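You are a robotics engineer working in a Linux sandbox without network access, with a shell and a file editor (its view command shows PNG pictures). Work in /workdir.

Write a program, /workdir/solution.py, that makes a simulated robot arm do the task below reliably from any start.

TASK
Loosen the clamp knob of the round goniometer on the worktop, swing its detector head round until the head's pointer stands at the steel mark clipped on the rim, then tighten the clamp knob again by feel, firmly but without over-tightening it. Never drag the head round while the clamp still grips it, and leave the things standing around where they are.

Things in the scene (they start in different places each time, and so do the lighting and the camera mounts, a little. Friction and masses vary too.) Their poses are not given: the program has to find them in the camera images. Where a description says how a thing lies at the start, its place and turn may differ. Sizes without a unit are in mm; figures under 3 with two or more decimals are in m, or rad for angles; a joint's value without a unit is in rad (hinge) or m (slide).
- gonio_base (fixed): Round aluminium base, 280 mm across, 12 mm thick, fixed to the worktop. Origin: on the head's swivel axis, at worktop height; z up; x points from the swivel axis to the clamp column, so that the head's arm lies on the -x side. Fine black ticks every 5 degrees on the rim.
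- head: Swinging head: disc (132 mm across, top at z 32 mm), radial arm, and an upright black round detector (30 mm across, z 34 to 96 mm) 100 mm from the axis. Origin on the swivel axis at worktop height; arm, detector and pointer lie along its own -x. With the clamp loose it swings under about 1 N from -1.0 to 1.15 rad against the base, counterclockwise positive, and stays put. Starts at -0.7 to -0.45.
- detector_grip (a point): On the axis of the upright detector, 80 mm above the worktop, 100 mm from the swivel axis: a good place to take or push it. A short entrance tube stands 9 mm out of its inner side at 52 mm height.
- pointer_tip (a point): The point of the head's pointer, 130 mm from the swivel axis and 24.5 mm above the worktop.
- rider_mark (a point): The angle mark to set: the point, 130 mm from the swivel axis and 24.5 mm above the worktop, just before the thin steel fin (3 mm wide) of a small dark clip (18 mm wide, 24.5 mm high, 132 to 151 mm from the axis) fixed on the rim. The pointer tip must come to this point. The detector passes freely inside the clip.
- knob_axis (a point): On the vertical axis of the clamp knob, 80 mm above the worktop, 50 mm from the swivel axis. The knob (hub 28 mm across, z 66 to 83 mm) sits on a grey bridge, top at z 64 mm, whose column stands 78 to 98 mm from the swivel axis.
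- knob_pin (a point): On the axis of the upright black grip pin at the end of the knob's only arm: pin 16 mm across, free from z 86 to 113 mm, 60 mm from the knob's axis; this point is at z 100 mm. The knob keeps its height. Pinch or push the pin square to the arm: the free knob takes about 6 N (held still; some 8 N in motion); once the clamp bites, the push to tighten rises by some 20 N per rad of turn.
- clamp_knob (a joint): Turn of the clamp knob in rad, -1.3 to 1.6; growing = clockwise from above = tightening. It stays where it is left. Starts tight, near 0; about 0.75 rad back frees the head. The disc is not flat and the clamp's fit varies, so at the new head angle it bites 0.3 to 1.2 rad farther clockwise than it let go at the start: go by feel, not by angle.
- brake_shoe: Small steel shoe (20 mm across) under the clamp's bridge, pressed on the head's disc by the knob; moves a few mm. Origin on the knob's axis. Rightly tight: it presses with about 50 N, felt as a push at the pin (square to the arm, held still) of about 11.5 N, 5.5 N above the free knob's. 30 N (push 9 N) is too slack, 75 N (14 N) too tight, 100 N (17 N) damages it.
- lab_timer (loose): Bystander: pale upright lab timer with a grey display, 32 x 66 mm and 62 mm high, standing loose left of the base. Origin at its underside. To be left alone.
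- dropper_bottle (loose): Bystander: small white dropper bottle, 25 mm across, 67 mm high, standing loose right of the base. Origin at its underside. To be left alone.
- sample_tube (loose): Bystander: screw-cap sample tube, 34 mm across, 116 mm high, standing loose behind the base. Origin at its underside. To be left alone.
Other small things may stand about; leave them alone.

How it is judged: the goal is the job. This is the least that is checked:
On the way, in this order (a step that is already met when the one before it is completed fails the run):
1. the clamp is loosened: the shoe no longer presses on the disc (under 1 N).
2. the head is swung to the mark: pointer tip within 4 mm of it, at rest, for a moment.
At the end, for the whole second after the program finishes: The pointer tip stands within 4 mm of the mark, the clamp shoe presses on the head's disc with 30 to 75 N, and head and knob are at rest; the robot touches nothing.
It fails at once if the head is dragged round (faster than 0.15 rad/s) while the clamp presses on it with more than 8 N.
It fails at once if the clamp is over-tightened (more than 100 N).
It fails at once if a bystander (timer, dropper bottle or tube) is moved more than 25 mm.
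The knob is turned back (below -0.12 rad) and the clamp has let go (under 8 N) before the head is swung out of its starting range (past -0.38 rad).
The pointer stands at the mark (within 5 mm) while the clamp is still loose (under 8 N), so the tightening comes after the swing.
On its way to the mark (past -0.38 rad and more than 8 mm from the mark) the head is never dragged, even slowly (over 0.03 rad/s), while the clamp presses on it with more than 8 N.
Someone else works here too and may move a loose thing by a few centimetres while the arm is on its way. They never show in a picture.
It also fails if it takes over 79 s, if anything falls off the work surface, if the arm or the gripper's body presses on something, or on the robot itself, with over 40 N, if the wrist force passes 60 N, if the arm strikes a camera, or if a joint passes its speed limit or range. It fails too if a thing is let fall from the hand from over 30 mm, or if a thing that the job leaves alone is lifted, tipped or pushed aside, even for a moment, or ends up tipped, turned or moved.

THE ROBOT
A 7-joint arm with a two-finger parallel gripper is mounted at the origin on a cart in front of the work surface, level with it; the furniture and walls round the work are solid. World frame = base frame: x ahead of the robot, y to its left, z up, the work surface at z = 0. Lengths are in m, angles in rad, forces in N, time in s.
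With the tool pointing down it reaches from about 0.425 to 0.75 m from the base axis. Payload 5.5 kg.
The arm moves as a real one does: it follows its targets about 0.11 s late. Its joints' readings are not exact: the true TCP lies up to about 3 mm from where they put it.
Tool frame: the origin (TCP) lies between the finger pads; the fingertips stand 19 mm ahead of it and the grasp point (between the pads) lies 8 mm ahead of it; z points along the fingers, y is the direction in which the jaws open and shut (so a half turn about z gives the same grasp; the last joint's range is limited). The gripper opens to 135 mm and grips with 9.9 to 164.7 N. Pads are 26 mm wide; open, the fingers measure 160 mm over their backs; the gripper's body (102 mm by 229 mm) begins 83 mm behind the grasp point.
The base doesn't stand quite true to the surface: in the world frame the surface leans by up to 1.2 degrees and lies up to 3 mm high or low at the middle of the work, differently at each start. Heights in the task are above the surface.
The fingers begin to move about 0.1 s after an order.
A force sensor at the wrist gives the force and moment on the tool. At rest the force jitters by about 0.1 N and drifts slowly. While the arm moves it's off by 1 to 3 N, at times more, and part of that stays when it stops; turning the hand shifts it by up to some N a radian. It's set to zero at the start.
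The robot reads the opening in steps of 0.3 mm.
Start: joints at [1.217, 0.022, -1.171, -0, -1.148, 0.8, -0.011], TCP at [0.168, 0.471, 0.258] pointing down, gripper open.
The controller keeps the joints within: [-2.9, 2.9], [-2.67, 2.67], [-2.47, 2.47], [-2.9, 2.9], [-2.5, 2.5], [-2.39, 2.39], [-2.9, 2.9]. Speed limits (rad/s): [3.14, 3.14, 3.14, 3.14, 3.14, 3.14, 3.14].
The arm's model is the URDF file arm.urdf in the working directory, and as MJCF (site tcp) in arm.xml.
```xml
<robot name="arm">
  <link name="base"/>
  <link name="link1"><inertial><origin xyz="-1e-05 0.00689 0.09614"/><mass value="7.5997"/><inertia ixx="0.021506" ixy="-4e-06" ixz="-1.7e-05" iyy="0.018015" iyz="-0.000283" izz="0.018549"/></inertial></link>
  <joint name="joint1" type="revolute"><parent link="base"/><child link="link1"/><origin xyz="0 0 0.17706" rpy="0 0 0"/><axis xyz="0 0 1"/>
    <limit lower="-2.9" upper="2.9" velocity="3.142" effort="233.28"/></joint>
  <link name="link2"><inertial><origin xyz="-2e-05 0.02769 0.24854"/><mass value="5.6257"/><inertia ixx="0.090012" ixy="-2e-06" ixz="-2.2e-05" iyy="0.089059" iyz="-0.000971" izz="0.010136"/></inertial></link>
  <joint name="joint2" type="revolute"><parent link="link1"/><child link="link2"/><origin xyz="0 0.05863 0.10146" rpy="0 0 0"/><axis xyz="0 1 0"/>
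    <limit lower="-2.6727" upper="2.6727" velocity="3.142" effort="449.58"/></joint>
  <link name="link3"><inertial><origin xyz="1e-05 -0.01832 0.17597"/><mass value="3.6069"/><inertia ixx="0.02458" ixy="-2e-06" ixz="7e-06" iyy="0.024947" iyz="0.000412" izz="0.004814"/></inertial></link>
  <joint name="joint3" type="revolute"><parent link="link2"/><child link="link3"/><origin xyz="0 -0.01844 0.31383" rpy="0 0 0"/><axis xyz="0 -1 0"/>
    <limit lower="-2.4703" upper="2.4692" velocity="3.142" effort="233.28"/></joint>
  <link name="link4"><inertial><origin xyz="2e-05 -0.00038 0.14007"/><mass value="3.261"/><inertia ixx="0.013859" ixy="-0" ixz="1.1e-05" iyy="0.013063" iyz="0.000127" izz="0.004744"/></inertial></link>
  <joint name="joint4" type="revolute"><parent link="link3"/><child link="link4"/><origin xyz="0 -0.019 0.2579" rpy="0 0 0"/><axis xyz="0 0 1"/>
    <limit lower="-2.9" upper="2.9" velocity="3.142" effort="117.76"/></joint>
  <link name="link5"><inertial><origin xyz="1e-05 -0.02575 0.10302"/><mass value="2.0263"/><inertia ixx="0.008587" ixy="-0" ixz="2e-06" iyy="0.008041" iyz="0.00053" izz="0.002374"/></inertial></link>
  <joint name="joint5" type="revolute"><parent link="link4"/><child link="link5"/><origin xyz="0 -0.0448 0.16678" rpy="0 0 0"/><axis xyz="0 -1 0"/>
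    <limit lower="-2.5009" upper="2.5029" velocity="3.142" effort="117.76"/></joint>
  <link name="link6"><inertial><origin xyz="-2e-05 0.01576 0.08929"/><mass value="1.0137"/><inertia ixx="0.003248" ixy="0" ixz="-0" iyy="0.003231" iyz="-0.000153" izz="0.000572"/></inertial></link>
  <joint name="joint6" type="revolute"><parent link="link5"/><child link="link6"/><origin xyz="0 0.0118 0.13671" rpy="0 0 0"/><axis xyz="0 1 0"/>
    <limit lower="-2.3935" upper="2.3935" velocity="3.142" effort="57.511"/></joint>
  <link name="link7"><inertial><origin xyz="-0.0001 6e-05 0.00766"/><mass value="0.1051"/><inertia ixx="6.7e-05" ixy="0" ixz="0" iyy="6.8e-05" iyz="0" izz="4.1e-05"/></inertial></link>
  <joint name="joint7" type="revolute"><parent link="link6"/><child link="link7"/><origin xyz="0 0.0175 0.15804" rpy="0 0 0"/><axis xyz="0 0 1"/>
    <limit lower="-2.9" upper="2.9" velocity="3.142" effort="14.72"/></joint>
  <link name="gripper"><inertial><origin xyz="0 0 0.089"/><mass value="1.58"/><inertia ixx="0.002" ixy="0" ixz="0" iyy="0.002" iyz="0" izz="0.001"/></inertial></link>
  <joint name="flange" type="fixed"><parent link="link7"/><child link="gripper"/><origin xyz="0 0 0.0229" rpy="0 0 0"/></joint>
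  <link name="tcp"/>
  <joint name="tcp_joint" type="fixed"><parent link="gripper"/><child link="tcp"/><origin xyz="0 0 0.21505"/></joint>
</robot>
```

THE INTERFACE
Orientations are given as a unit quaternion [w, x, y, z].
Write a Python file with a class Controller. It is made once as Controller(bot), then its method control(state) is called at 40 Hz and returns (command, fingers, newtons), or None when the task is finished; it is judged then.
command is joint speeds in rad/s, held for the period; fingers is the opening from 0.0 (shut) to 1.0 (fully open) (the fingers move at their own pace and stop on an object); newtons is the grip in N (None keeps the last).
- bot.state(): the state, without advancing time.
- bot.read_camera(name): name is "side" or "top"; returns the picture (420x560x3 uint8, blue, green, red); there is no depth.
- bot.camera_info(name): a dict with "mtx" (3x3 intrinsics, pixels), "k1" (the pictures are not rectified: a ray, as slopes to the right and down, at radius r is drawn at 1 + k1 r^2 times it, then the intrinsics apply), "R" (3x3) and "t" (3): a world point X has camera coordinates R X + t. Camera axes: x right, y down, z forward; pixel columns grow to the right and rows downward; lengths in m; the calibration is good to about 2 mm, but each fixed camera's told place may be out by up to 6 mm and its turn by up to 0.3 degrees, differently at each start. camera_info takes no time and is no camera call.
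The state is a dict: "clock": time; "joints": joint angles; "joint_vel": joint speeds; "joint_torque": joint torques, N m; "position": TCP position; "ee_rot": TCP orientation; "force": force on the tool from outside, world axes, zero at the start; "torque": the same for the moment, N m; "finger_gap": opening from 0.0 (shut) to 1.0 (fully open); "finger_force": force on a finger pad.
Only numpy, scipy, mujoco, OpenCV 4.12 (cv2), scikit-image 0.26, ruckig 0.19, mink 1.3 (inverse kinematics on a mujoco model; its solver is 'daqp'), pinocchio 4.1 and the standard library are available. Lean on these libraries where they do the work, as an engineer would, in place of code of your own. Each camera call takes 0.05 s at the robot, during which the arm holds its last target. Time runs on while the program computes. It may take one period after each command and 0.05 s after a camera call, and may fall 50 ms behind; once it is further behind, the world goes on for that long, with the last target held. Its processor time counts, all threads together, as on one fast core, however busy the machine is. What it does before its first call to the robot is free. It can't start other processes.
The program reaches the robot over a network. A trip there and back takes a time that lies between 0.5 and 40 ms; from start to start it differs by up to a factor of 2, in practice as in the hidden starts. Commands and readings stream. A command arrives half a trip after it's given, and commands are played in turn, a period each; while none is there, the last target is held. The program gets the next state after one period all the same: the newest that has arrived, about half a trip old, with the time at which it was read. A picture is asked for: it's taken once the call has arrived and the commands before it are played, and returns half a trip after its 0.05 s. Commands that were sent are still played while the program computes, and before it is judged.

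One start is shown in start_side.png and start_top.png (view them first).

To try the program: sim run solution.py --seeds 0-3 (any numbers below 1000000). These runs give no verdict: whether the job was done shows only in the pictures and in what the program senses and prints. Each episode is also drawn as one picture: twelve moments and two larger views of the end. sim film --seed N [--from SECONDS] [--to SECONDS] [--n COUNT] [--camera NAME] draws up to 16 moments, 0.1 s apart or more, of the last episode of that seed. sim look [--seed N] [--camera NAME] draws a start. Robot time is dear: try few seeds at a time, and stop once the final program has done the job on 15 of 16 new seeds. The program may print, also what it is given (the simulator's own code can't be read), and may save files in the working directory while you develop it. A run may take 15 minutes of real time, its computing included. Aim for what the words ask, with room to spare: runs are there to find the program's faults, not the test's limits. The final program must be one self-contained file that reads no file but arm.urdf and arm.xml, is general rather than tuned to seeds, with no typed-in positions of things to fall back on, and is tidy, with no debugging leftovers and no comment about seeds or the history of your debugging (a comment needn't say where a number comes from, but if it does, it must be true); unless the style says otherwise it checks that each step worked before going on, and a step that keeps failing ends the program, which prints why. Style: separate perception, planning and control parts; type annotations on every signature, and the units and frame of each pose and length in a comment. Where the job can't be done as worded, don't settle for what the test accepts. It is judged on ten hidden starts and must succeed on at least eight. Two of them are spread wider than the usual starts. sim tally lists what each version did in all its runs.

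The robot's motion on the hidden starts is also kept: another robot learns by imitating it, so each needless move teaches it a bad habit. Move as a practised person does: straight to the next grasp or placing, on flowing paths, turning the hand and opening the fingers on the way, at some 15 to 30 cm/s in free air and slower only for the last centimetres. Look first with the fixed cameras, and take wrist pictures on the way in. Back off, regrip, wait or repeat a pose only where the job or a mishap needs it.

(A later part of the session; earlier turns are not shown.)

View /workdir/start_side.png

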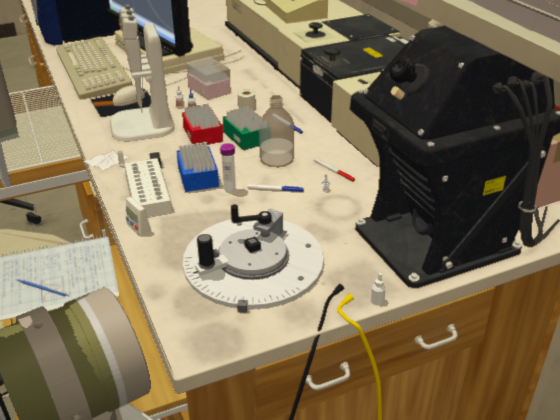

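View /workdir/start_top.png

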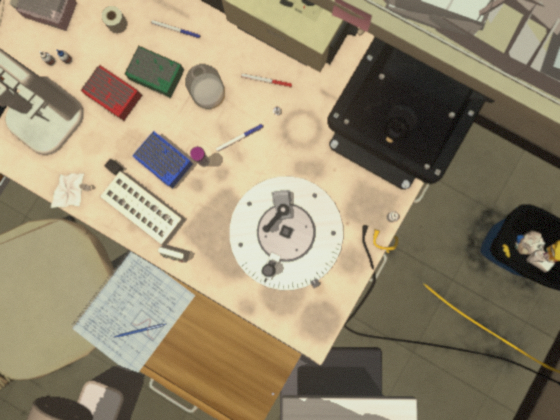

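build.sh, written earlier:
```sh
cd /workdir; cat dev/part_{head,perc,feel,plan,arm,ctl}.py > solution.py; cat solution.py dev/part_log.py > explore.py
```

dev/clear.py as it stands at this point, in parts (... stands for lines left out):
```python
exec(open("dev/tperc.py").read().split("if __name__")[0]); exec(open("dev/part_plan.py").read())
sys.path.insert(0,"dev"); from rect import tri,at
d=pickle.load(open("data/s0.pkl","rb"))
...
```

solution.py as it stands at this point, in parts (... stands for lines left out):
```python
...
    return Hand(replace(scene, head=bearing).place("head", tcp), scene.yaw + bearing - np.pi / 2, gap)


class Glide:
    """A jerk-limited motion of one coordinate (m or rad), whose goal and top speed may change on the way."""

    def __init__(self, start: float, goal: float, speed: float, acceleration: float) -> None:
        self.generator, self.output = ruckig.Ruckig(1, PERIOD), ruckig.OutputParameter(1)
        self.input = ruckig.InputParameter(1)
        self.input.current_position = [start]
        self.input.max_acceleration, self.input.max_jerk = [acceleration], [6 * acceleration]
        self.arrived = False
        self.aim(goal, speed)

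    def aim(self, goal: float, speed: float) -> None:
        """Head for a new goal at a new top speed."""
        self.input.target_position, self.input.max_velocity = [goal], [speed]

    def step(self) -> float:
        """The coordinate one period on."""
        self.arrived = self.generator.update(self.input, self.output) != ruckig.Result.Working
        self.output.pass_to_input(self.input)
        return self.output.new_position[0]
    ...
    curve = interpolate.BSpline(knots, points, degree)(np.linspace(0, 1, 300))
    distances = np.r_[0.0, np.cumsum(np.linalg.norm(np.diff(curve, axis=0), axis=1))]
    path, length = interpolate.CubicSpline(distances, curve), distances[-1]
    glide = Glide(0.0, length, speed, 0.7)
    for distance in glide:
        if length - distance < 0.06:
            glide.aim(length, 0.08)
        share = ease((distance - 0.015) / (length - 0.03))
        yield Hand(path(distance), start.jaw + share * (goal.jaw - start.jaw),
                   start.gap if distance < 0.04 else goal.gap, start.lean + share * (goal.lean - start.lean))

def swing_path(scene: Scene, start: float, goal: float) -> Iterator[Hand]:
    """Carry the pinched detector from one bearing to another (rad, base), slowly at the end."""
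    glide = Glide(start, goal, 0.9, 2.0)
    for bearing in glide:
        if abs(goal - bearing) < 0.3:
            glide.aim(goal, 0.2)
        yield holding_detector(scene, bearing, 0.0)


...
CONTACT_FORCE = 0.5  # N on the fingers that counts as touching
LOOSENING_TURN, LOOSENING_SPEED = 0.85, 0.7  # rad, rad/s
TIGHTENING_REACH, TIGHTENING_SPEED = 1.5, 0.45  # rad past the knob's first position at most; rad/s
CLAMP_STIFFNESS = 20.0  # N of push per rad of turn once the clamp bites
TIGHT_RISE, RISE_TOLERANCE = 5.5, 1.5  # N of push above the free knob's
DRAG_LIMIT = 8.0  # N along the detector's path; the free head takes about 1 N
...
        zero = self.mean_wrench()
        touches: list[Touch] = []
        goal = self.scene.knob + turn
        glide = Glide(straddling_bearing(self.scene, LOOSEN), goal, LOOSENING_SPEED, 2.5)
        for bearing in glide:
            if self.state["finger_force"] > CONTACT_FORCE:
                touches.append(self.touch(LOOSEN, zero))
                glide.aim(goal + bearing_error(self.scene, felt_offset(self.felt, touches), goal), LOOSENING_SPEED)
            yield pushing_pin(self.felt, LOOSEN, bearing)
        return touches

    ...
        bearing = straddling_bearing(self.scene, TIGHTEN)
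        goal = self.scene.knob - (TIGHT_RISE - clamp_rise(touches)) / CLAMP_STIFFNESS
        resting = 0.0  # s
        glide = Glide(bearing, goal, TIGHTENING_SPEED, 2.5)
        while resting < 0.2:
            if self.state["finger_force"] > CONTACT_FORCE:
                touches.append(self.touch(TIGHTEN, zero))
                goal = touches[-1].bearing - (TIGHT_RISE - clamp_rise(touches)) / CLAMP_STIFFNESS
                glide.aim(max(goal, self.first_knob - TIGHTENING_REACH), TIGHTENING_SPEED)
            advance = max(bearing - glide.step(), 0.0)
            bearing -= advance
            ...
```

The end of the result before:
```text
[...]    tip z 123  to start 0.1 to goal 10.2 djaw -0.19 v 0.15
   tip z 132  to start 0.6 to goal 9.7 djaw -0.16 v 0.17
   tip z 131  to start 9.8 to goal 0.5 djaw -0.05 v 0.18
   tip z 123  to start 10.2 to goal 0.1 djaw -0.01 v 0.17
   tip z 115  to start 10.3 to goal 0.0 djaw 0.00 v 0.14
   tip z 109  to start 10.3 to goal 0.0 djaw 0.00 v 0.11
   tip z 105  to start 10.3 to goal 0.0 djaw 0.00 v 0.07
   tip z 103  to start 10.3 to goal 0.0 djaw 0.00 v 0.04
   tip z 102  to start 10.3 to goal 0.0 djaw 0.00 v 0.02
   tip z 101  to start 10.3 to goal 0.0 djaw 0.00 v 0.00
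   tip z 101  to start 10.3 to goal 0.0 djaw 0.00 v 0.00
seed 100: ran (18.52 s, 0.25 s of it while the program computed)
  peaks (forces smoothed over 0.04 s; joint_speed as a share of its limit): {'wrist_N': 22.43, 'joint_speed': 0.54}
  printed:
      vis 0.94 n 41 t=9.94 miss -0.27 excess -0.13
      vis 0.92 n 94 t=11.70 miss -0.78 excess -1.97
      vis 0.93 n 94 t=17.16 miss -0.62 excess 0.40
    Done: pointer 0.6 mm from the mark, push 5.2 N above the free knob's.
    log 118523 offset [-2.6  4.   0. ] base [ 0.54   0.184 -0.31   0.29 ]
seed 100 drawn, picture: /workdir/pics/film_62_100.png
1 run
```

```bash
cd /workdir; python3 - <<'E'
import pickle,numpy as np
d=pickle.load(open("data/r118523.pkl","rb")); L=d["log"]
print([(l["tag"],round(l["clock"],2)) for i,l in enumerate(L) if i==0 or l["tag"]!=L[i-1]["tag"]])
print(np.round([l["jaw"] for l in L if l["tag"]=="loosen"],3)[-50:]); print(np.round([l["finger_force"] for l in L if l["tag"]=="loosen"],1)[-50:])
E
```

```text
[('transf', 0.0), ('loosen', 2.87), ('transf', 5.97), ('pinch_', 7.69), ('swing', 7.97), ('hold', 9.64), ('transf', 10.1), ('tighte', 11.7), ('transf', 16.03)]
[1.213 1.217 1.221 1.222 1.224 1.224 1.224 1.224 1.224 1.224 1.224 1.224
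 1.224 1.224 1.224 1.224 1.223 1.223 1.223 1.223 1.223 1.223 1.223 1.222
 1.222 1.222 1.221 1.221 1.221 1.221 1.22  1.22  1.22  1.22  1.22  1.219
 1.219 1.219 1.219 1.219 1.219 1.219 1.218 1.218 1.218 1.218 1.217 1.217
 1.217 1.217]
[3.7 3.7 3.8 3.7 3.7 3.8 3.7 3.7 3.8 3.7 3.8 3.8 3.8 3.8 3.9 3.9 3.9 3.9
 3.9 3.9 3.9 3.8 3.6 3.5 3.5 3.5 3.5 3.4 3.4 3.4 3.4 3.4 3.4 3.4 3.4 3.4
 3.3 3.3 3.3 2.4 1.7 1.4 1.2 1.  0.7 0.4 0.2 0.  0.  0. ]
```

```bash
cd /workdir; python3 - <<'E'
def sub(f,*prs):
    p=open(f).read()
    for a,b in prs:
        assert a in p,(f,a); p=p.replace(a,b)
    open(f,"w").write(p)
sub("dev/part_ctl.py",('''                glide.aim(goal + bearing_error(self.scene, felt_offset(self.felt, touches), goal), LOOSENING_SPEED)
''','''                if bearing < goal - 0.25:  # later, a changing aim would drag out the stop
                    glide.aim(goal + bearing_error(self.scene, felt_offset(self.felt, touches), goal))
'''),("TIGHTENING_REACH), TIGHTENING_SPEED)","TIGHTENING_REACH))"),
("LOOSENING_SPEED, 2.5)","LOOSENING_SPEED, KNOB_ACCELERATION, KNOB_ACCELERATION)"),("TIGHTENING_SPEED, 2.5)","TIGHTENING_SPEED, KNOB_ACCELERATION, KNOB_ACCELERATION)"),
("CLAMP_STIFFNESS = ","KNOB_ACCELERATION = 2.5  # rad/s^2\nCLAMP_STIFFNESS = "))
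p=open("dev/part_plan.py").read()
a=p.index("class Glide"); b=p.index("    def step")
p=p[:a]+'''class Glide:
    """A jerk-limited motion of one coordinate (m or rad), whose goal may change on the way."""

    def __init__(self, start: float, goal: float, speed: float, acceleration: float, braking: float) -> None:
        self.generator, self.output = ruckig.Ruckig(1, PERIOD), ruckig.OutputParameter(1)
        self.input = ruckig.InputParameter(1)
        self.input.current_position, self.input.max_velocity = [start], [speed]
        up, down = (acceleration, braking) if goal > start else (braking, acceleration)
        self.input.max_acceleration, self.input.min_acceleration = [up], [-down]
        self.input.max_jerk = [6 * acceleration]
        self.arrived = False
        self.aim(goal)

    def aim(self, goal: float) -> None:
        """Head for a new goal."""
        self.input.target_position = [goal]

'''+p[b:]
open("dev/part_plan.py","w").write(p)
sub("dev/part_plan.py",('''    glide = Glide(0.0, length, speed, 0.7)
    for distance in glide:
        if length - distance < 0.06:
            glide.aim(length, 0.08)
''','''    for distance in Glide(0.0, length, speed, acceleration=0.7, braking=0.3):
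'''),('''    glide = Glide(start, goal, 0.9, 2.0)
    for bearing in glide:
        if abs(goal - bearing) < 0.3:
            glide.aim(goal, 0.2)
''','''    for bearing in Glide(start, goal, speed=1.0, acceleration=2.0, braking=0.9):
'''))
E
bash dev/build.sh; rm -f t_off.py t_skew.py; awk 'length>120{print FILENAME": "FNR": "length}' solution.py; cat solution.py | sed -n '1,90p;290,800p'
```

```bash
cd /workdir; sim run explore.py --seeds 106-109 | tee /tmp/o.txt; python3 dev/plot.py data/r$(grep -o 'log [0-9]*' /tmp/o.txt | cut -d' ' -f2 | head -1).pkl
```

View /workdir/pics/plot.png

```text
solution.py: 385: 121
solution.py: 715: 122
"""Reset a goniometer: loosen its clamp, swing the head to the mark, tighten the clamp by feel.

Units are m, rad, N and s unless a name or comment says px. Frames:
  world  the robot's base frame, z up;
  base   the goniometer's: origin on the swivel axis at worktop height, x towards the clamp column;
  tool   origin at the TCP, z along the fingers, y along the jaws' travel.
A "bearing" is a horizontal direction, counterclockwise from the x axis of its frame.
"""
from __future__ import annotations

from collections import deque
from collections.abc import Generator, Iterator
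from dataclasses import dataclass, fields, replace
from pathlib import Path
from typing import Any

import cv2
import mink
import mujoco
import numpy as np
import ruckig
from scipy import interpolate, ndimage, optimize
from scipy.spatial.transform import Rotation

Array = np.ndarray
State = dict[str, Any]
Command = tuple[Array, float, float]  # joint speeds (rad/s), opening (0..1), grip (N)

# The instrument (m; orbits are distances from the axis that a part turns about).
KNOB_OFFSET = 0.050
PIN_ORBIT, PIN_RADIUS = 0.060, 0.008
DETECTOR_ORBIT, DETECTOR_RADIUS = 0.100, 0.015
POINTER_ORBIT = 0.130
RING_RADIUS = 0.069  # the dark bearing ring under the head's disc
BOLT_ORBIT, BOLT_TOP = 0.115, 0.015
BOLT_BEARINGS = np.radians([45.0, 98.0, -45.0, -98.0])  # base frame

# The hand (m).
FULL_GAP = 0.135
FINGER_WIDTH, FINGER_THICKNESS, FINGER_REACH = 0.026, 0.0125, 0.019  # reach: tips ahead of the TCP
BODY_WIDTH, BODY_LENGTH, BODY_SETBACK = 0.102, 0.229, 0.075  # setback: body behind the TCP

LOOSEN, TIGHTEN = 1, -1  # senses of the knob's turn: counterclockwise and clockwise from above
PERIOD = 0.025  # s between commands
UP = np.array([0.0, 0.0, 1.0])


class TaskError(Exception):
    """A step failed for good; the message says why."""


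def heading(bearing: float | Array) -> Array:
    """Horizontal unit vector(s) with the given bearing(s) (rad)."""
    return np.stack([np.cos(bearing), np.sin(bearing), np.zeros_like(bearing)], axis=-1)


def wrap(angle: float) -> float:
    """The equivalent angle (rad) nearest to zero."""
    return (angle + np.pi) % (2 * np.pi) - np.pi


@dataclass(frozen=True)
class Hand:
    """A pose of the hand, which points down or nearly so."""

    position: Array  # m, world: the TCP
    jaw: float  # rad, world: bearing of the tool's y axis
    gap: float  # m between the pads
    lean: float = 0.0  # rad about the tool's x axis; positive tips the fingers towards the jaw bearing

    @property
    def axes(self) -> Array:
        """The tool's x, y and z axes as columns, world."""
        along, cos, sin = heading(self.jaw), np.cos(self.lean), np.sin(self.lean)
        return np.column_stack([heading(self.jaw + np.pi / 2), cos * along + sin * UP, sin * along - cos * UP])

    def pad_tip(self, sense: int) -> Array:
        """Middle (m, world) of the lower edge of the pad that pushes the pin in `sense` (see LOOSEN, TIGHTEN)."""
        return self.position + self.axes @ [0.0, sense * self.gap / 2, FINGER_REACH]


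# ------------------------------------------------------------------------------------------------
# Perception
# ------------------------------------------------------------------------------------------------

MIN_VISIBILITY = 0.4  # the least silhouette score at which a part counts as seen


class View:
    """A grey picture from a fixed camera, with that camera's calibration."""
        for view, shift in zip(shifted, values[len(free):].reshape(-1, 2)):
            view.shift = shift.copy()
        return replace(scene, **dict(zip(free, values)))

    def residuals(values: Array, edges: list[tuple[View, Outline]]) -> Array:
        trial = unpack(values)
        misses = np.concatenate([np.sum((view.project(trial.place(e.mount, e.points)) - e.pixels) * e.normals, axis=1)
                                 for view, e in edges]) / edge_sigma
        return np.concatenate([np.sign(misses) * np.sqrt(np.log1p(misses**2)), values[len(free):] / shift_sigma,
                               [getattr(trial, name) / sigma for name, sigma in priors.items()]])

    values = np.concatenate([[getattr(scene, name) for name in free], *(view.shift for view in shifted)])
    for _ in range(3):
        current = unpack(values)
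        edges = [(view, snap_to_edges(view, outline)) for view in views for outline in outlines(view, current, parts)]
        values = optimize.least_squares(residuals, values, args=(edges,), x_scale="jac", max_nfev=5).x
    return unpack(values)


def locate_goniometer(top: View, side: View) -> Scene:
    """Pose and settings of the goniometer from an unobstructed picture of each camera."""
    views = [top, side]
    scene = find_base(top)
    scene = find_bearing([top], scene, "head", [DETECTOR], np.pi + np.arange(-1.0, 0.0, 0.04))
    scene = find_bearing([top], scene, "knob", [KNOB_ARM, PIN], np.arange(1.3, 3.3, 0.05))
    for view in views:
        view.shift = find_shift(view, scene, [part for part in PARTS if part.mount != "mark"])
    scene = find_bearing(views, scene, "mark", [CLIP, CLIP_FOOT], np.pi + np.arange(-0.4, 1.2, 0.025))
    scene = refine(views, scene, PARTS, [field.name for field in fields(Scene)], shift_views=True)
    needed = {"base": BOLTS, "detector": [DETECTOR], "knob": [KNOB_ARM, PIN], "mark": [CLIP, CLIP_FOOT]}
    for name, parts in needed.items():
        if visibility(views, scene, parts) < MIN_VISIBILITY:
            raise TaskError(f"cannot make out the goniometer's {name}")
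    return scene


def locate_head(side: View, scene: Scene) -> float:
    """The detector's bearing (rad, base), looked for near the scene's, in a view whose shift is known."""
    scene = find_bearing([side], scene, "head", [DETECTOR], scene.head + np.arange(-0.2, 0.21, 0.025))
    scene = refine([side], scene, [DETECTOR, ENTRANCE_TUBE], ["head"], shift_views=False)
    if visibility([side], scene, [DETECTOR]) < MIN_VISIBILITY:
        raise TaskError("cannot make out the detector near the mark")
    return scene.head


def hand_bodies(hand: Hand) -> list[Array]:
    """Corners (m, world) of boxes that enclose each finger and the gripper's body, with a margin."""
    margin = 0.005
    inner, outer = hand.gap / 2 - margin, hand.gap / 2 + FINGER_THICKNESS + margin
    finger = block(inner, outer, FINGER_WIDTH + 2 * margin, -BODY_SETBACK, FINGER_REACH + margin)
    body = block(-BODY_LENGTH / 2, BODY_LENGTH / 2, BODY_WIDTH, -0.22, margin - BODY_SETBACK)
    return [hand.position + box[:, [1, 0, 2]] @ hand.axes.T for box in (finger, finger * [-1, 1, 1], body)]


@dataclass(frozen=True)
class Touch:
    """What the hand senses of the pin at one moment."""

    bearing: float  # rad, base: of a pin that lies against the pushing pad
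    push: float  # N at the pin, square to the knob's arm, that gives the sensed moment about the knob's axis
    outward: Array  # unit vector, world: along the pad, away from the knob's axis
    overhang: float  # m by which the pin is felt farther outward than the scene has it


def feel_pin(scene: Scene, sense: int, hand: Hand, finger_force: float, wrench: Array) -> Touch:
    """Interpret the readings as the pin bearing on the pad that pushes it in `sense`.

    The push square to the pad comes from `finger_force` (N), which does not drift; with one pad loaded it
    reads half of that pad's load. The friction along the pad, which also turns the knob a little, and the
    place of the contact come from the `wrench` on the tool (N and N m, world).
    """
    outward, forward = hand.axes[:, 0], -sense * heading(hand.jaw)
    tip = hand.pad_tip(sense)
    from_axis = tip - scene.to_world(np.array([KNOB_OFFSET, 0.0, PAD_TIP_HEIGHT]))
    ahead = np.clip(from_axis @ forward + PIN_RADIUS, -0.8 * PIN_ORBIT, 0.8 * PIN_ORBIT)  # of the pin's axis
    along = np.sqrt(PIN_ORBIT**2 - ahead**2)
    normal, friction = 2 * finger_force, -wrench[:3] @ outward  # on the pin
    contact = (wrench[3:] @ hand.axes[:, 2] * sense - friction * hand.gap / 2) / max(normal, 1.0)
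    return Touch(bearing=hand.jaw + np.pi / 2 - scene.yaw + sense * np.arcsin(ahead / PIN_ORBIT),
                 push=(normal * along + friction * (PIN_RADIUS - ahead)) / PIN_ORBIT,
                 outward=outward, overhang=from_axis @ outward + contact - along)


def felt_offset(scene: Scene, touches: list[Touch]) -> Array:
    """How far (m, world) the instrument is from where the scene has it, by a loosening stroke from the scene's pin."""
    first_sigma, overhang_sigma, camera_sigma = 0.001, 0.001 * np.sqrt(len(touches)), 0.005  # m
    overhang_bias = -0.0012  # m, measured against the side camera
    forward = heading(scene.yaw + scene.knob + np.pi / 2)
    rows = [forward / first_sigma, *(t.outward / overhang_sigma for t in touches), *np.eye(3) / camera_sigma]
    values = [PIN_ORBIT * (touches[0].bearing - scene.knob) / first_sigma,
              *((t.overhang - overhang_bias) / overhang_sigma for t in touches), 0.0, 0.0, 0.0]
    return np.linalg.lstsq(np.array(rows), np.array(values), rcond=None)[0] * [1, 1, 0]


def bearing_error(scene: Scene, offset: Array, bearing: float) -> float:
    """By how much (rad) a pin near `bearing` (rad, base) is felt too far on if the instrument is `offset` (m, world)."""
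    return float(offset @ heading(scene.yaw + bearing + np.pi / 2)) / PIN_ORBIT


def runs_free(touches: list[Touch]) -> bool:
    """Whether the push has levelled off at the end of a loosening stroke; it grows until the clamp lets go."""
    last = np.array([(t.bearing, t.push) for t in touches if t.bearing > touches[-1].bearing - 0.25])
    return len(last) > 5 and np.polyfit(*last.T, deg=1)[0] < 6.0  # N/rad


def clamp_rise(touches: list[Touch]) -> float:
    """By how much (N) the push at the end of a tightening stroke exceeds that of its earlier, free stretch."""
    if not touches or touches[0].bearing - touches[-1].bearing < 0.3:
        return 0.0
    bearings = np.array([t.bearing for t in touches])
    pushes = ndimage.median_filter([t.push for t in touches], 3)
    free = bearings > min(bearings[-1] + 0.55, bearings[0] - 0.25)
    return float(pushes[bearings < bearings[-1] + 0.02].max() - np.median(pushes[free]))


# ------------------------------------------------------------------------------------------------
# Planning
# ------------------------------------------------------------------------------------------------

PAD_TIP_HEIGHT = 0.097  # m, base: between the knob's arm and the pin's top
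DETECTOR_TCP_HEIGHT = 0.095  # m, base: takes the detector near its top, so that the camera sees the rest
HOP_HEIGHT = 0.158  # m, base: of the TCP while it crosses above the pin
# The jaws straddle the pin and the rear pad pushes it. They are wider while only the cameras have placed it.
PIN_GAPS = {LOOSEN: 0.048, TIGHTEN: 0.040}  # m
# Tightening carries the hand towards the back of the bench with the gripper's long body jutting out ahead,
# so the hand leans back as it goes: upright at the first of these pin bearings, fully leant at the second.
LEAN_BEARINGS, FULL_LEAN = (3.1, 1.5), 0.42  # rad, base; rad
JAW_RANGE = 0.9  # rad clockwise of the hand's own bearing from the robot that the last joint can turn the jaws


def ease(share: float) -> float:
    """A smooth step from 0 to 1 as `share` goes from 0 to 1."""
    share = np.clip(share, 0.0, 1.0)
    return share**2 * (3 - 2 * share)


def pushing_pin(scene: Scene, sense: int, bearing: float) -> Hand:
    """The hand with its rear pad square against a pin at `bearing` (rad, base), to turn it in `sense`."""
    pin = replace(scene, knob=bearing).place("knob", np.array([PIN_ORBIT, 0.0, PAD_TIP_HEIGHT]))
    square, limit = scene.yaw + bearing - np.pi / 2, np.arctan2(pin[1], pin[0]) - JAW_RANGE
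    jaw = np.logaddexp(20 * square, 20 * limit) / 20  # the larger of the two, with a rounded corner
    upright, leant = LEAN_BEARINGS
    lean = FULL_LEAN * ease((upright - bearing) / (upright - leant)) if sense == TIGHTEN else 0.0
    hand = Hand(np.zeros(3), jaw, PIN_GAPS[sense], lean)
    return replace(hand, position=pin + sense * PIN_RADIUS * heading(jaw) - hand.pad_tip(sense))


def straddling_bearing(scene: Scene, sense: int) -> float:
    """The bearing (rad, base) for `pushing_pin` that has the scene's pin midway between the pads."""
    return scene.knob - sense * np.arcsin((PIN_GAPS[sense] / 2 - PIN_RADIUS) / PIN_ORBIT)


def holding_detector(scene: Scene, bearing: float, gap: float) -> Hand:
    """The hand centred on a detector at `bearing` (rad, base), with the jaws (`gap`, m) along its path."""
    tcp = np.array([DETECTOR_ORBIT, 0.0, DETECTOR_TCP_HEIGHT])
    return Hand(replace(scene, head=bearing).place("head", tcp), scene.yaw + bearing - np.pi / 2, gap)


class Glide:
    """A jerk-limited motion of one coordinate (m or rad), whose goal may change on the way."""

    def __init__(self, start: float, goal: float, speed: float, acceleration: float, braking: float) -> None:
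        self.generator, self.output = ruckig.Ruckig(1, PERIOD), ruckig.OutputParameter(1)
        self.input = ruckig.InputParameter(1)
        self.input.current_position, self.input.max_velocity = [start], [speed]
        up, down = (acceleration, braking) if goal > start else (braking, acceleration)
        self.input.max_acceleration, self.input.min_acceleration = [up], [-down]
        self.input.max_jerk = [6 * acceleration]
        self.arrived = False
        self.aim(goal)

    def aim(self, goal: float) -> None:
        """Head for a new goal."""
        self.input.target_position = [goal]

    def step(self) -> float:
        """The coordinate one period on."""
        self.arrived = self.generator.update(self.input, self.output) != ruckig.Result.Working
        self.output.pass_to_input(self.input)
        return self.output.new_position[0]

    def __iter__(self) -> Iterator[float]:
        while not self.arrived:
            yield self.step()


def transfer(start: Hand, via: list[Array], goal: Hand, speed: float) -> Iterator[Hand]:
    """A flowing move guided by the points `via` (m, world), at up to `speed` (m/s) and slower at the end.

    The hand turns and the fingers go to their new gap on the way, once they are clear of the start.
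    """
    points = np.array([start.position, *via, goal.position])
    degree = min(3, len(points) - 1)
    knots = np.r_[np.zeros(degree), np.linspace(0, 1, len(points) - degree + 1), np.ones(degree)]
    curve = interpolate.BSpline(knots, points, degree)(np.linspace(0, 1, 300))
    distances = np.r_[0.0, np.cumsum(np.linalg.norm(np.diff(curve, axis=0), axis=1))]
    path, length = interpolate.CubicSpline(distances, curve), distances[-1]
    for distance in Glide(0.0, length, speed, acceleration=0.7, braking=0.3):
        share = ease((distance - 0.015) / (length - 0.03))
        yield Hand(path(distance), start.jaw + share * (goal.jaw - start.jaw),
                   start.gap if distance < 0.04 else goal.gap, start.lean + share * (goal.lean - start.lean))
< truncated lines 294-308 >
...nd down onto the other."""
    over_start, over_goal = (np.r_[hand.position[:2], scene.z + HOP_HEIGHT] for hand in (start, goal))
    via = [(start.position + 2 * over_start) / 3, over_start, over_goal, (goal.position + 2 * over_goal) / 3]
    return transfer(start, via, goal, 0.20)


def withdrawal(start: Hand) -> Iterator[Hand]:
    """Draw the hand back along its fingers until it is well clear of the pin."""
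    return transfer(start, [], replace(start, position=start.position - 0.07 * start.axes[:, 2]), 0.15)


# ------------------------------------------------------------------------------------------------
# Control
# ------------------------------------------------------------------------------------------------

class Arm:
    """Turns a stream of hand poses into joint speeds.

    Friction holds the joints short of their targets by enough to put the TCP several mm off. So each target
    leads in the direction its joint last moved, and what shortfall is still observed, against a model of the
    arm's lag, is added too.
    """

    DELAY, LAG, OBSERVER_LAG = 0.065, 0.06, 0.10  # s
    MAX_LEAD, MAX_SHORTFALL = 0.004, 0.012  # rad

    def __init__(self) -> None:
        model = mujoco.MjModel.from_xml_path(str(Path(__file__).with_name("arm.xml")))
        self.configuration = mink.Configuration(model)
        self.tcp_task = mink.FrameTask("tcp", "site", position_cost=1.0, orientation_cost=0.3)
        self.posture_task = mink.PostureTask(model, cost=1e-3 * np.array([0, 1, 1, 1, 1, 1, 0]), gain=0.05)
        self.limits = [mink.ConfigurationLimit(model, min_distance_from_limits=0.06),
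                       mink.VelocityLimit(model, {f"joint{i}": 2.4 for i in range(1, 8)})]
        self.targets: deque[tuple[float, Array]] = deque(maxlen=8)  # s, rad
        self.target, self.expected, self.shortfall, self.lead = np.zeros((4, model.nq))  # rad; target without lead

    def start_at(self, joints: Array) -> None:
        """Take the joints (rad) as the present target and the preferred posture."""
        self.configuration.update(joints)
        self.posture_task.set_target(joints)
        self.target = self.expected = joints

    def speeds_to(self, hand: Hand, state: State) -> Array:
        """Joint speeds (rad/s) that bring the arm's target to the pose in one period."""
        rotation = mink.SO3.from_matrix(hand.axes)
        self.tcp_task.set_target(mink.SE3.from_rotation_and_translation(rotation, hand.position))
        step = mink.solve_ik(self.configuration, [self.tcp_task, self.posture_task], PERIOD, "daqp",
                             damping=1e-8, limits=self.limits)
        self.configuration.integrate_inplace(step, PERIOD)
        self.observe(state)
        previous = self.target + self.lead
        self.target = self.configuration.q + self.shortfall
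        self.lead = np.clip(self.lead + PERIOD * np.clip(6 * step, -0.06, 0.06), -self.MAX_LEAD, self.MAX_LEAD)
        return (self.target + self.lead - previous) / PERIOD

    def observe(self, state: State) -> None:
        """Update the shortfall from the measured joints."""
        self.targets.append((state["clock"], self.target))
        clocks, targets = zip(*self.targets)
        delayed = np.array([np.interp(state["clock"] - self.DELAY, clocks, joint) for joint in zip(*targets)])
        self.expected = delayed + np.exp(-PERIOD / self.LAG) * (self.expected - delayed)
        shortfall = np.clip(self.expected - state["joints"], -self.MAX_SHORTFALL, self.MAX_SHORTFALL)
        self.shortfall = shortfall + np.exp(-PERIOD / self.OBSERVER_LAG) * (self.shortfall - shortfall)


ATTEMPTS = 3
LIGHT_GRIP, FIRM_GRIP = 10.0, 60.0  # N: to pinch the detector; to keep the fingers stiff when they push
FORCE_LIMIT = 42.0  # N at the wrist: more than any step of the job takes
CONTACT_FORCE = 0.5  # N on the fingers that counts as touching
LOOSENING_TURN, LOOSENING_SPEED = 0.85, 0.7  # rad, rad/s
TIGHTENING_REACH, TIGHTENING_SPEED = 1.5, 0.45  # rad past the knob's first position at most; rad/s
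KNOB_ACCELERATION = 2.5  # rad/s^2
CLAMP_STIFFNESS = 20.0  # N of push per rad of turn once the clamp bites
TIGHT_RISE, RISE_TOLERANCE = 5.5, 1.5  # N of push above the free knob's
DRAG_LIMIT = 8.0  # N along the detector's path; the free head takes about 1 N
AIM_TOLERANCE, KEEP_TOLERANCE = 0.0015, 0.0025  # m from pointer to mark: to let go; to accept afterwards
DETECTOR_GAP = 0.052  # m between the pads while they pass the detector

Steps = Generator[Hand, None, None]


class Controller:
    """Runs the job as a sequence of steps, each of which yields one hand pose per period."""

    scene: Scene  # as the cameras see it
    side_shift: Array  # px
    first_knob: float  # rad, base: the pin's bearing at the start
    state: State
    hand: Hand  # the pose last commanded

    def __init__(self, bot: Any) -> None:
        self.bot = bot
        self.arm = Arm()
        self.grip = FIRM_GRIP
        self.offset = np.zeros(3)  # m, world: from where the cameras see the instrument to where the hand feels it
        self.wrenches: deque[Array] = deque(maxlen=6)  # N and N m, world: the latest readings
        self.steps = self.job()

    def control(self, state: State) -> Command | None:
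        """The next command, or None when the job is over."""
        self.state = state
        self.wrenches.append(np.r_[state["force"], state["torque"]])
        try:
            if np.linalg.norm(state["force"]) > FORCE_LIMIT:
                raise TaskError("the hand ran into something")
            self.hand = next(self.steps)
        except StopIteration:
            return None
        except TaskError as error:
            print(f"Stopped: {error}.")
            return None
        return self.arm.speeds_to(self.hand, state), self.hand.gap / FULL_GAP, self.grip

    def job(self) -> Steps:
        """The whole task."""
        self.arm.start_at(self.state["joints"])
        self.hand = self.measured_hand()
        self.survey()
        yield from self.loosen()
        yield from self.set_head()
        rise = yield from self.tighten()
        miss = self.pointer_miss()
        if abs(miss) > KEEP_TOLERANCE:
            raise TaskError(f"the pointer stands {1000 * abs(miss):.1f} mm from the mark after tightening")
        print(f"Done: pointer {1000 * abs(miss):.1f} mm from the mark, push {rise:.1f} N above the free knob's.")

    # Sensing

    @property
    def felt(self) -> Scene:
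        """The scene placed where the arm's own readings have it."""
        return replace(self.scene, x=self.scene.x + self.offset[0], y=self.scene.y + self.offset[1])

    def measured_hand(self) -> Hand:
        """The hand's pose by the robot's readings."""
        x_axis, y_axis, _ = Rotation.from_quat(self.state["ee_rot"], scalar_first=True).as_matrix().T
        jaw = np.pi / 2 + wrap(np.arctan2(x_axis[1], x_axis[0]) - np.pi)
        return Hand(self.state["position"], jaw, self.state["finger_gap"] * FULL_GAP, np.arcsin(y_axis[2]))

    def look(self, camera: str) -> View:
        """Take a picture."""
        return View(self.bot.camera_info(camera), self.bot.read_camera(camera))

    def survey(self) -> None:
        """Find the goniometer."""
        top, side = self.look("top"), self.look("side")
        self.scene = locate_goniometer(top, side)
        self.side_shift, self.first_knob = side.shift, self.scene.knob

    def pointer_miss(self) -> float:
        """Look past the hand at the head; return how far (m) the pointer is counterclockwise of the mark."""
        side = self.look("side")
        side.shift = self.side_shift
        for corners in hand_bodies(self.measured_hand()):
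            side.cover(corners - self.offset)
        self.scene = replace(self.scene, head=locate_head(side, self.scene))
        return POINTER_ORBIT * (self.scene.head - self.scene.mark)

    def mean_wrench(self) -> Array:
        """The wrench on the tool (N and N m, world), averaged over the latest readings."""
        return np.mean(self.wrenches, axis=0)

    def touch(self, sense: int, zero: Array) -> Touch:
        """Feel the pin; `zero` is the wrench (N and N m, world) that was read without contact."""
        return feel_pin(self.felt, sense, self.measured_hand(), self.state["finger_force"], self.wrenches[-1] - zero)

    def hand_excess(self) -> float:
        """How far (m) the hand that holds the detector is counterclockwise of its commanded place."""
        return float((self.hand.position - self.state["position"]) @ heading(self.hand.jaw))

    # Steps

    def hold(self, seconds: float) -> Steps:
        """Keep the last pose."""
        yield from [self.hand] * round(seconds / PERIOD)

    def let_go(self) -> None:
        """Have the next move begin by opening the fingers, which takes the pad off the pin."""
        self.hand = replace(self.hand, gap=self.hand.gap + 0.016)

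    def straddle(self, sense: int) -> Hand:
        """The pose round the pin from which a stroke in `sense` begins."""
        return pushing_pin(self.felt, sense, straddling_bearing(self.scene, sense))

    def loosen(self) -> Steps:
        """Turn the knob back until it runs free, and learn from the stroke where exactly the instrument stands."""
        yield from approach(self.hand, self.straddle(LOOSEN))
        turn = LOOSENING_TURN
        for _ in range(ATTEMPTS):
            touches = yield from self.loosening_stroke(turn)
            if not touches:
                raise TaskError("the pad did not meet the knob's pin")
            offset, reached = felt_offset(self.felt, touches), touches[-1].bearing
            self.offset = self.offset + offset
            self.scene = replace(self.scene, knob=reached - bearing_error(self.scene, offset, reached))
            self.let_go()
            missing = self.first_knob + LOOSENING_TURN - self.scene.knob
            if missing < 0.1 and runs_free(touches):
                return
            turn = max(missing, 0.3)
            if turn - missing > 0.35:
                break
            yield from hop(self.felt, self.hand, self.straddle(LOOSEN))
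        raise TaskError("the clamp does not come loose")

    def loosening_stroke(self, turn: float) -> Generator[Hand, None, list[Touch]]:
        """Push the straddled pin back by `turn` (rad); return what was felt."""
        zero = self.mean_wrench()
        touches: list[Touch] = []
        goal = self.scene.knob + turn
        glide = Glide(straddling_bearing(self.scene, LOOSEN), goal, LOOSENING_SPEED, KNOB_ACCELERATION, KNOB_ACCELERATION)
        for bearing in glide:
            if self.state["finger_force"] > CONTACT_FORCE:
                touches.append(self.touch(LOOSEN, zero))
                if bearing < goal - 0.25:  # later, a changing aim would drag out the stop
                    glide.aim(goal + bearing_error(self.scene, felt_offset(self.felt, touches), goal))
            yield pushing_pin(self.felt, LOOSEN, bearing)
        return touches

    def set_head(self) -> Steps:
        """Bring the pointer to the mark and the hand back to the pin, from where it checks the pointer again."""
        for _ in range(ATTEMPTS):
            yield from hop(self.felt, self.hand, holding_detector(self.felt, self.scene.head, DETECTOR_GAP))
            yield from self.swing()
            yield from hop(self.felt, self.hand, self.straddle(TIGHTEN))
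            if abs(self.pointer_miss()) < KEEP_TOLERANCE:
                return
        raise TaskError("the head does not stay at the mark")

    def swing(self) -> Steps:
        """Pinch the detector, swing it to the mark, correct by eye if need be, and let go."""
        zero = self.mean_wrench()
        yield from self.pinch_detector()
        start, goal = self.scene.head, self.scene.mark
        for _ in range(2 * ATTEMPTS):
            for hand in swing_path(self.felt, start, goal):
                if abs((self.mean_wrench() - zero)[:3] @ heading(hand.jaw)) > DRAG_LIMIT:
                    raise TaskError("the head does not swing freely")
                yield hand
            yield from self.hold(0.3)
            self.scene = replace(self.scene, head=self.scene.mark)
            miss = self.pointer_miss()
            if abs(miss) < AIM_TOLERANCE:
                break
            start, goal = goal, goal + self.hand_excess() / DETECTOR_ORBIT - miss / POINTER_ORBIT
        else:
            raise TaskError("cannot bring the pointer to the mark")
        self.hand = replace(self.hand, gap=DETECTOR_GAP)
        yield from self.hold(0.1)
        self.grip = FIRM_GRIP

    def pinch_detector(self) -> Steps:
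        """Shut the fingers lightly until they hold something as thick as the detector."""
        self.grip = LIGHT_GRIP
        for _ in range(round(1.5 / PERIOD)):
            yield replace(self.hand, gap=0.0)
            thickness = self.measured_hand().gap
            if self.state["finger_force"] > 0.6 * LIGHT_GRIP and abs(thickness - 2 * DETECTOR_RADIUS) < 0.003:
                return
        raise TaskError("the fingers did not close on the detector")

    def tighten(self) -> Generator[Hand, None, float]:
        """Turn the knob on until the push has risen as it should, and leave; return that rise (N)."""
        touches: list[Touch] = []
        for attempt in range(ATTEMPTS):
            if attempt:
                yield from hop(self.felt, self.hand, self.straddle(TIGHTEN))
            yield from self.tightening_stroke(touches)
            self.let_go()
            if clamp_rise(touches) > TIGHT_RISE - RISE_TOLERANCE:
                break
            if touches:
                self.scene = replace(self.scene, knob=touches[-1].bearing)
        yield from withdrawal(self.hand)
        rise = clamp_rise(touches)
        if abs(rise - TIGHT_RISE) > RISE_TOLERANCE:
            raise TaskError(f"the push on the knob rose by {rise:.1f} N instead of {TIGHT_RISE} N")
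        return rise

    def tightening_stroke(self, touches: list[Touch]) -> Steps:
        """Push the straddled pin on, always aiming at where the rise will be right; add what is felt to `touches`.

        Without contact the aim is not renewed, so a pad that misses the pin or slips off it soon stops.
        """
        zero = self.mean_wrench()
        bearing = straddling_bearing(self.scene, TIGHTEN)
        goal = self.scene.knob - (TIGHT_RISE - clamp_rise(touches)) / CLAMP_STIFFNESS
        resting = 0.0  # s
        glide = Glide(bearing, goal, TIGHTENING_SPEED, KNOB_ACCELERATION, KNOB_ACCELERATION)
        while resting < 0.2:
            if self.state["finger_force"] > CONTACT_FORCE:
                touches.append(self.touch(TIGHTEN, zero))
                goal = touches[-1].bearing - (TIGHT_RISE - clamp_rise(touches)) / CLAMP_STIFFNESS
                glide.aim(max(goal, self.first_knob - TIGHTENING_REACH))
            advance = max(bearing - glide.step(), 0.0)
            bearing -= advance
```

```text
seed 106: ran (16.74 s, 0.3 s of it while the program computed)
  peaks (forces smoothed over 0.04 s; joint_speed as a share of its limit): {'wrist_N': 19.23, 'joint_speed': 0.41}
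  printed:
      vis 0.98 n 39 t=8.83 miss 1.29 excess 1.08
      vis 0.97 n 92 t=10.44 miss 0.02 excess 2.03
      vis 0.97 n 92 t=15.38 miss -0.02 excess -0.45
    Done: pointer 0.0 mm from the mark, push 5.1 N above the free knob's.
    log 116353 offset [-4.1  3.3  0. ] base [ 0.615  0.144 -0.051  0.074]
seed 107: ran (17.0 s, 0.27 s of it while the program computed)
  peaks (forces smoothed over 0.04 s; joint_speed as a share of its limit): {'wrist_N': 22.21, 'joint_speed': 0.49}
  printed:
      vis 0.96 n 39 t=9.05 miss -1.17 excess 0.44
      vis 0.96 n 95 t=10.66 miss -1.75 excess -1.51
      vis 0.96 n 95 t=15.64 miss -1.63 excess -0.59
    Done: pointer 1.6 mm from the mark, push 5.1 N above the free knob's.
    log 166780 offset [-4.5  1.5  0. ] base [ 0.534  0.135 -0.154  0.185]
seed 108: ran (18.08 s, 0.29 s of it while the program computed)
  peaks (forces smoothed over 0.04 s; joint_speed as a share of its limit): {'wrist_N': 20.53, 'joint_speed': 0.48}
  printed:
      vis 0.96 n 42 t=9.32 miss -1.34 excess 0.69
      vis 0.92 n 92 t=10.96 miss -1.97 excess 0.45
      vis 0.93 n 92 t=16.73 miss -1.94 excess -0.38
    Done: pointer 1.9 mm from the mark, push 5.3 N above the free knob's.
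    log 146212 offset [-5.2  4.4  0. ] base [ 0.568  0.156 -0.176  0.557]
seed 109: ran (18.36 s, 0.3 s of it while the program computed)
  peaks (forces smoothed over 0.04 s; joint_speed as a share of its limit): {'wrist_N': 21.2, 'joint_speed': 0.5}
  printed:
      vis 0.97 n 39 t=8.98 miss -6.98 excess 0.45
      vis 0.96 n 41 t=9.93 miss 0.23 excess 0.45
      vis 0.94 n 93 t=11.56 miss 0.13 excess -0.05
      vis 0.94 n 93 t=17.00 miss 0.12 excess 0.30
    Done: pointer 0.1 mm from the mark, push 5.6 N above the free knob's.
    log 135075 offset [-5.3  5.8  0. ] base [0.563 0.226 0.043 0.305]
seed 106 drawn, picture: /workdir/pics/film_66_106.png
seed 107 drawn, picture: /workdir/pics/film_66_107.png
seed 108 drawn, picture: /workdir/pics/film_66_108.png
seed 109 drawn, picture: /workdir/pics/film_66_109.png
4 run
```

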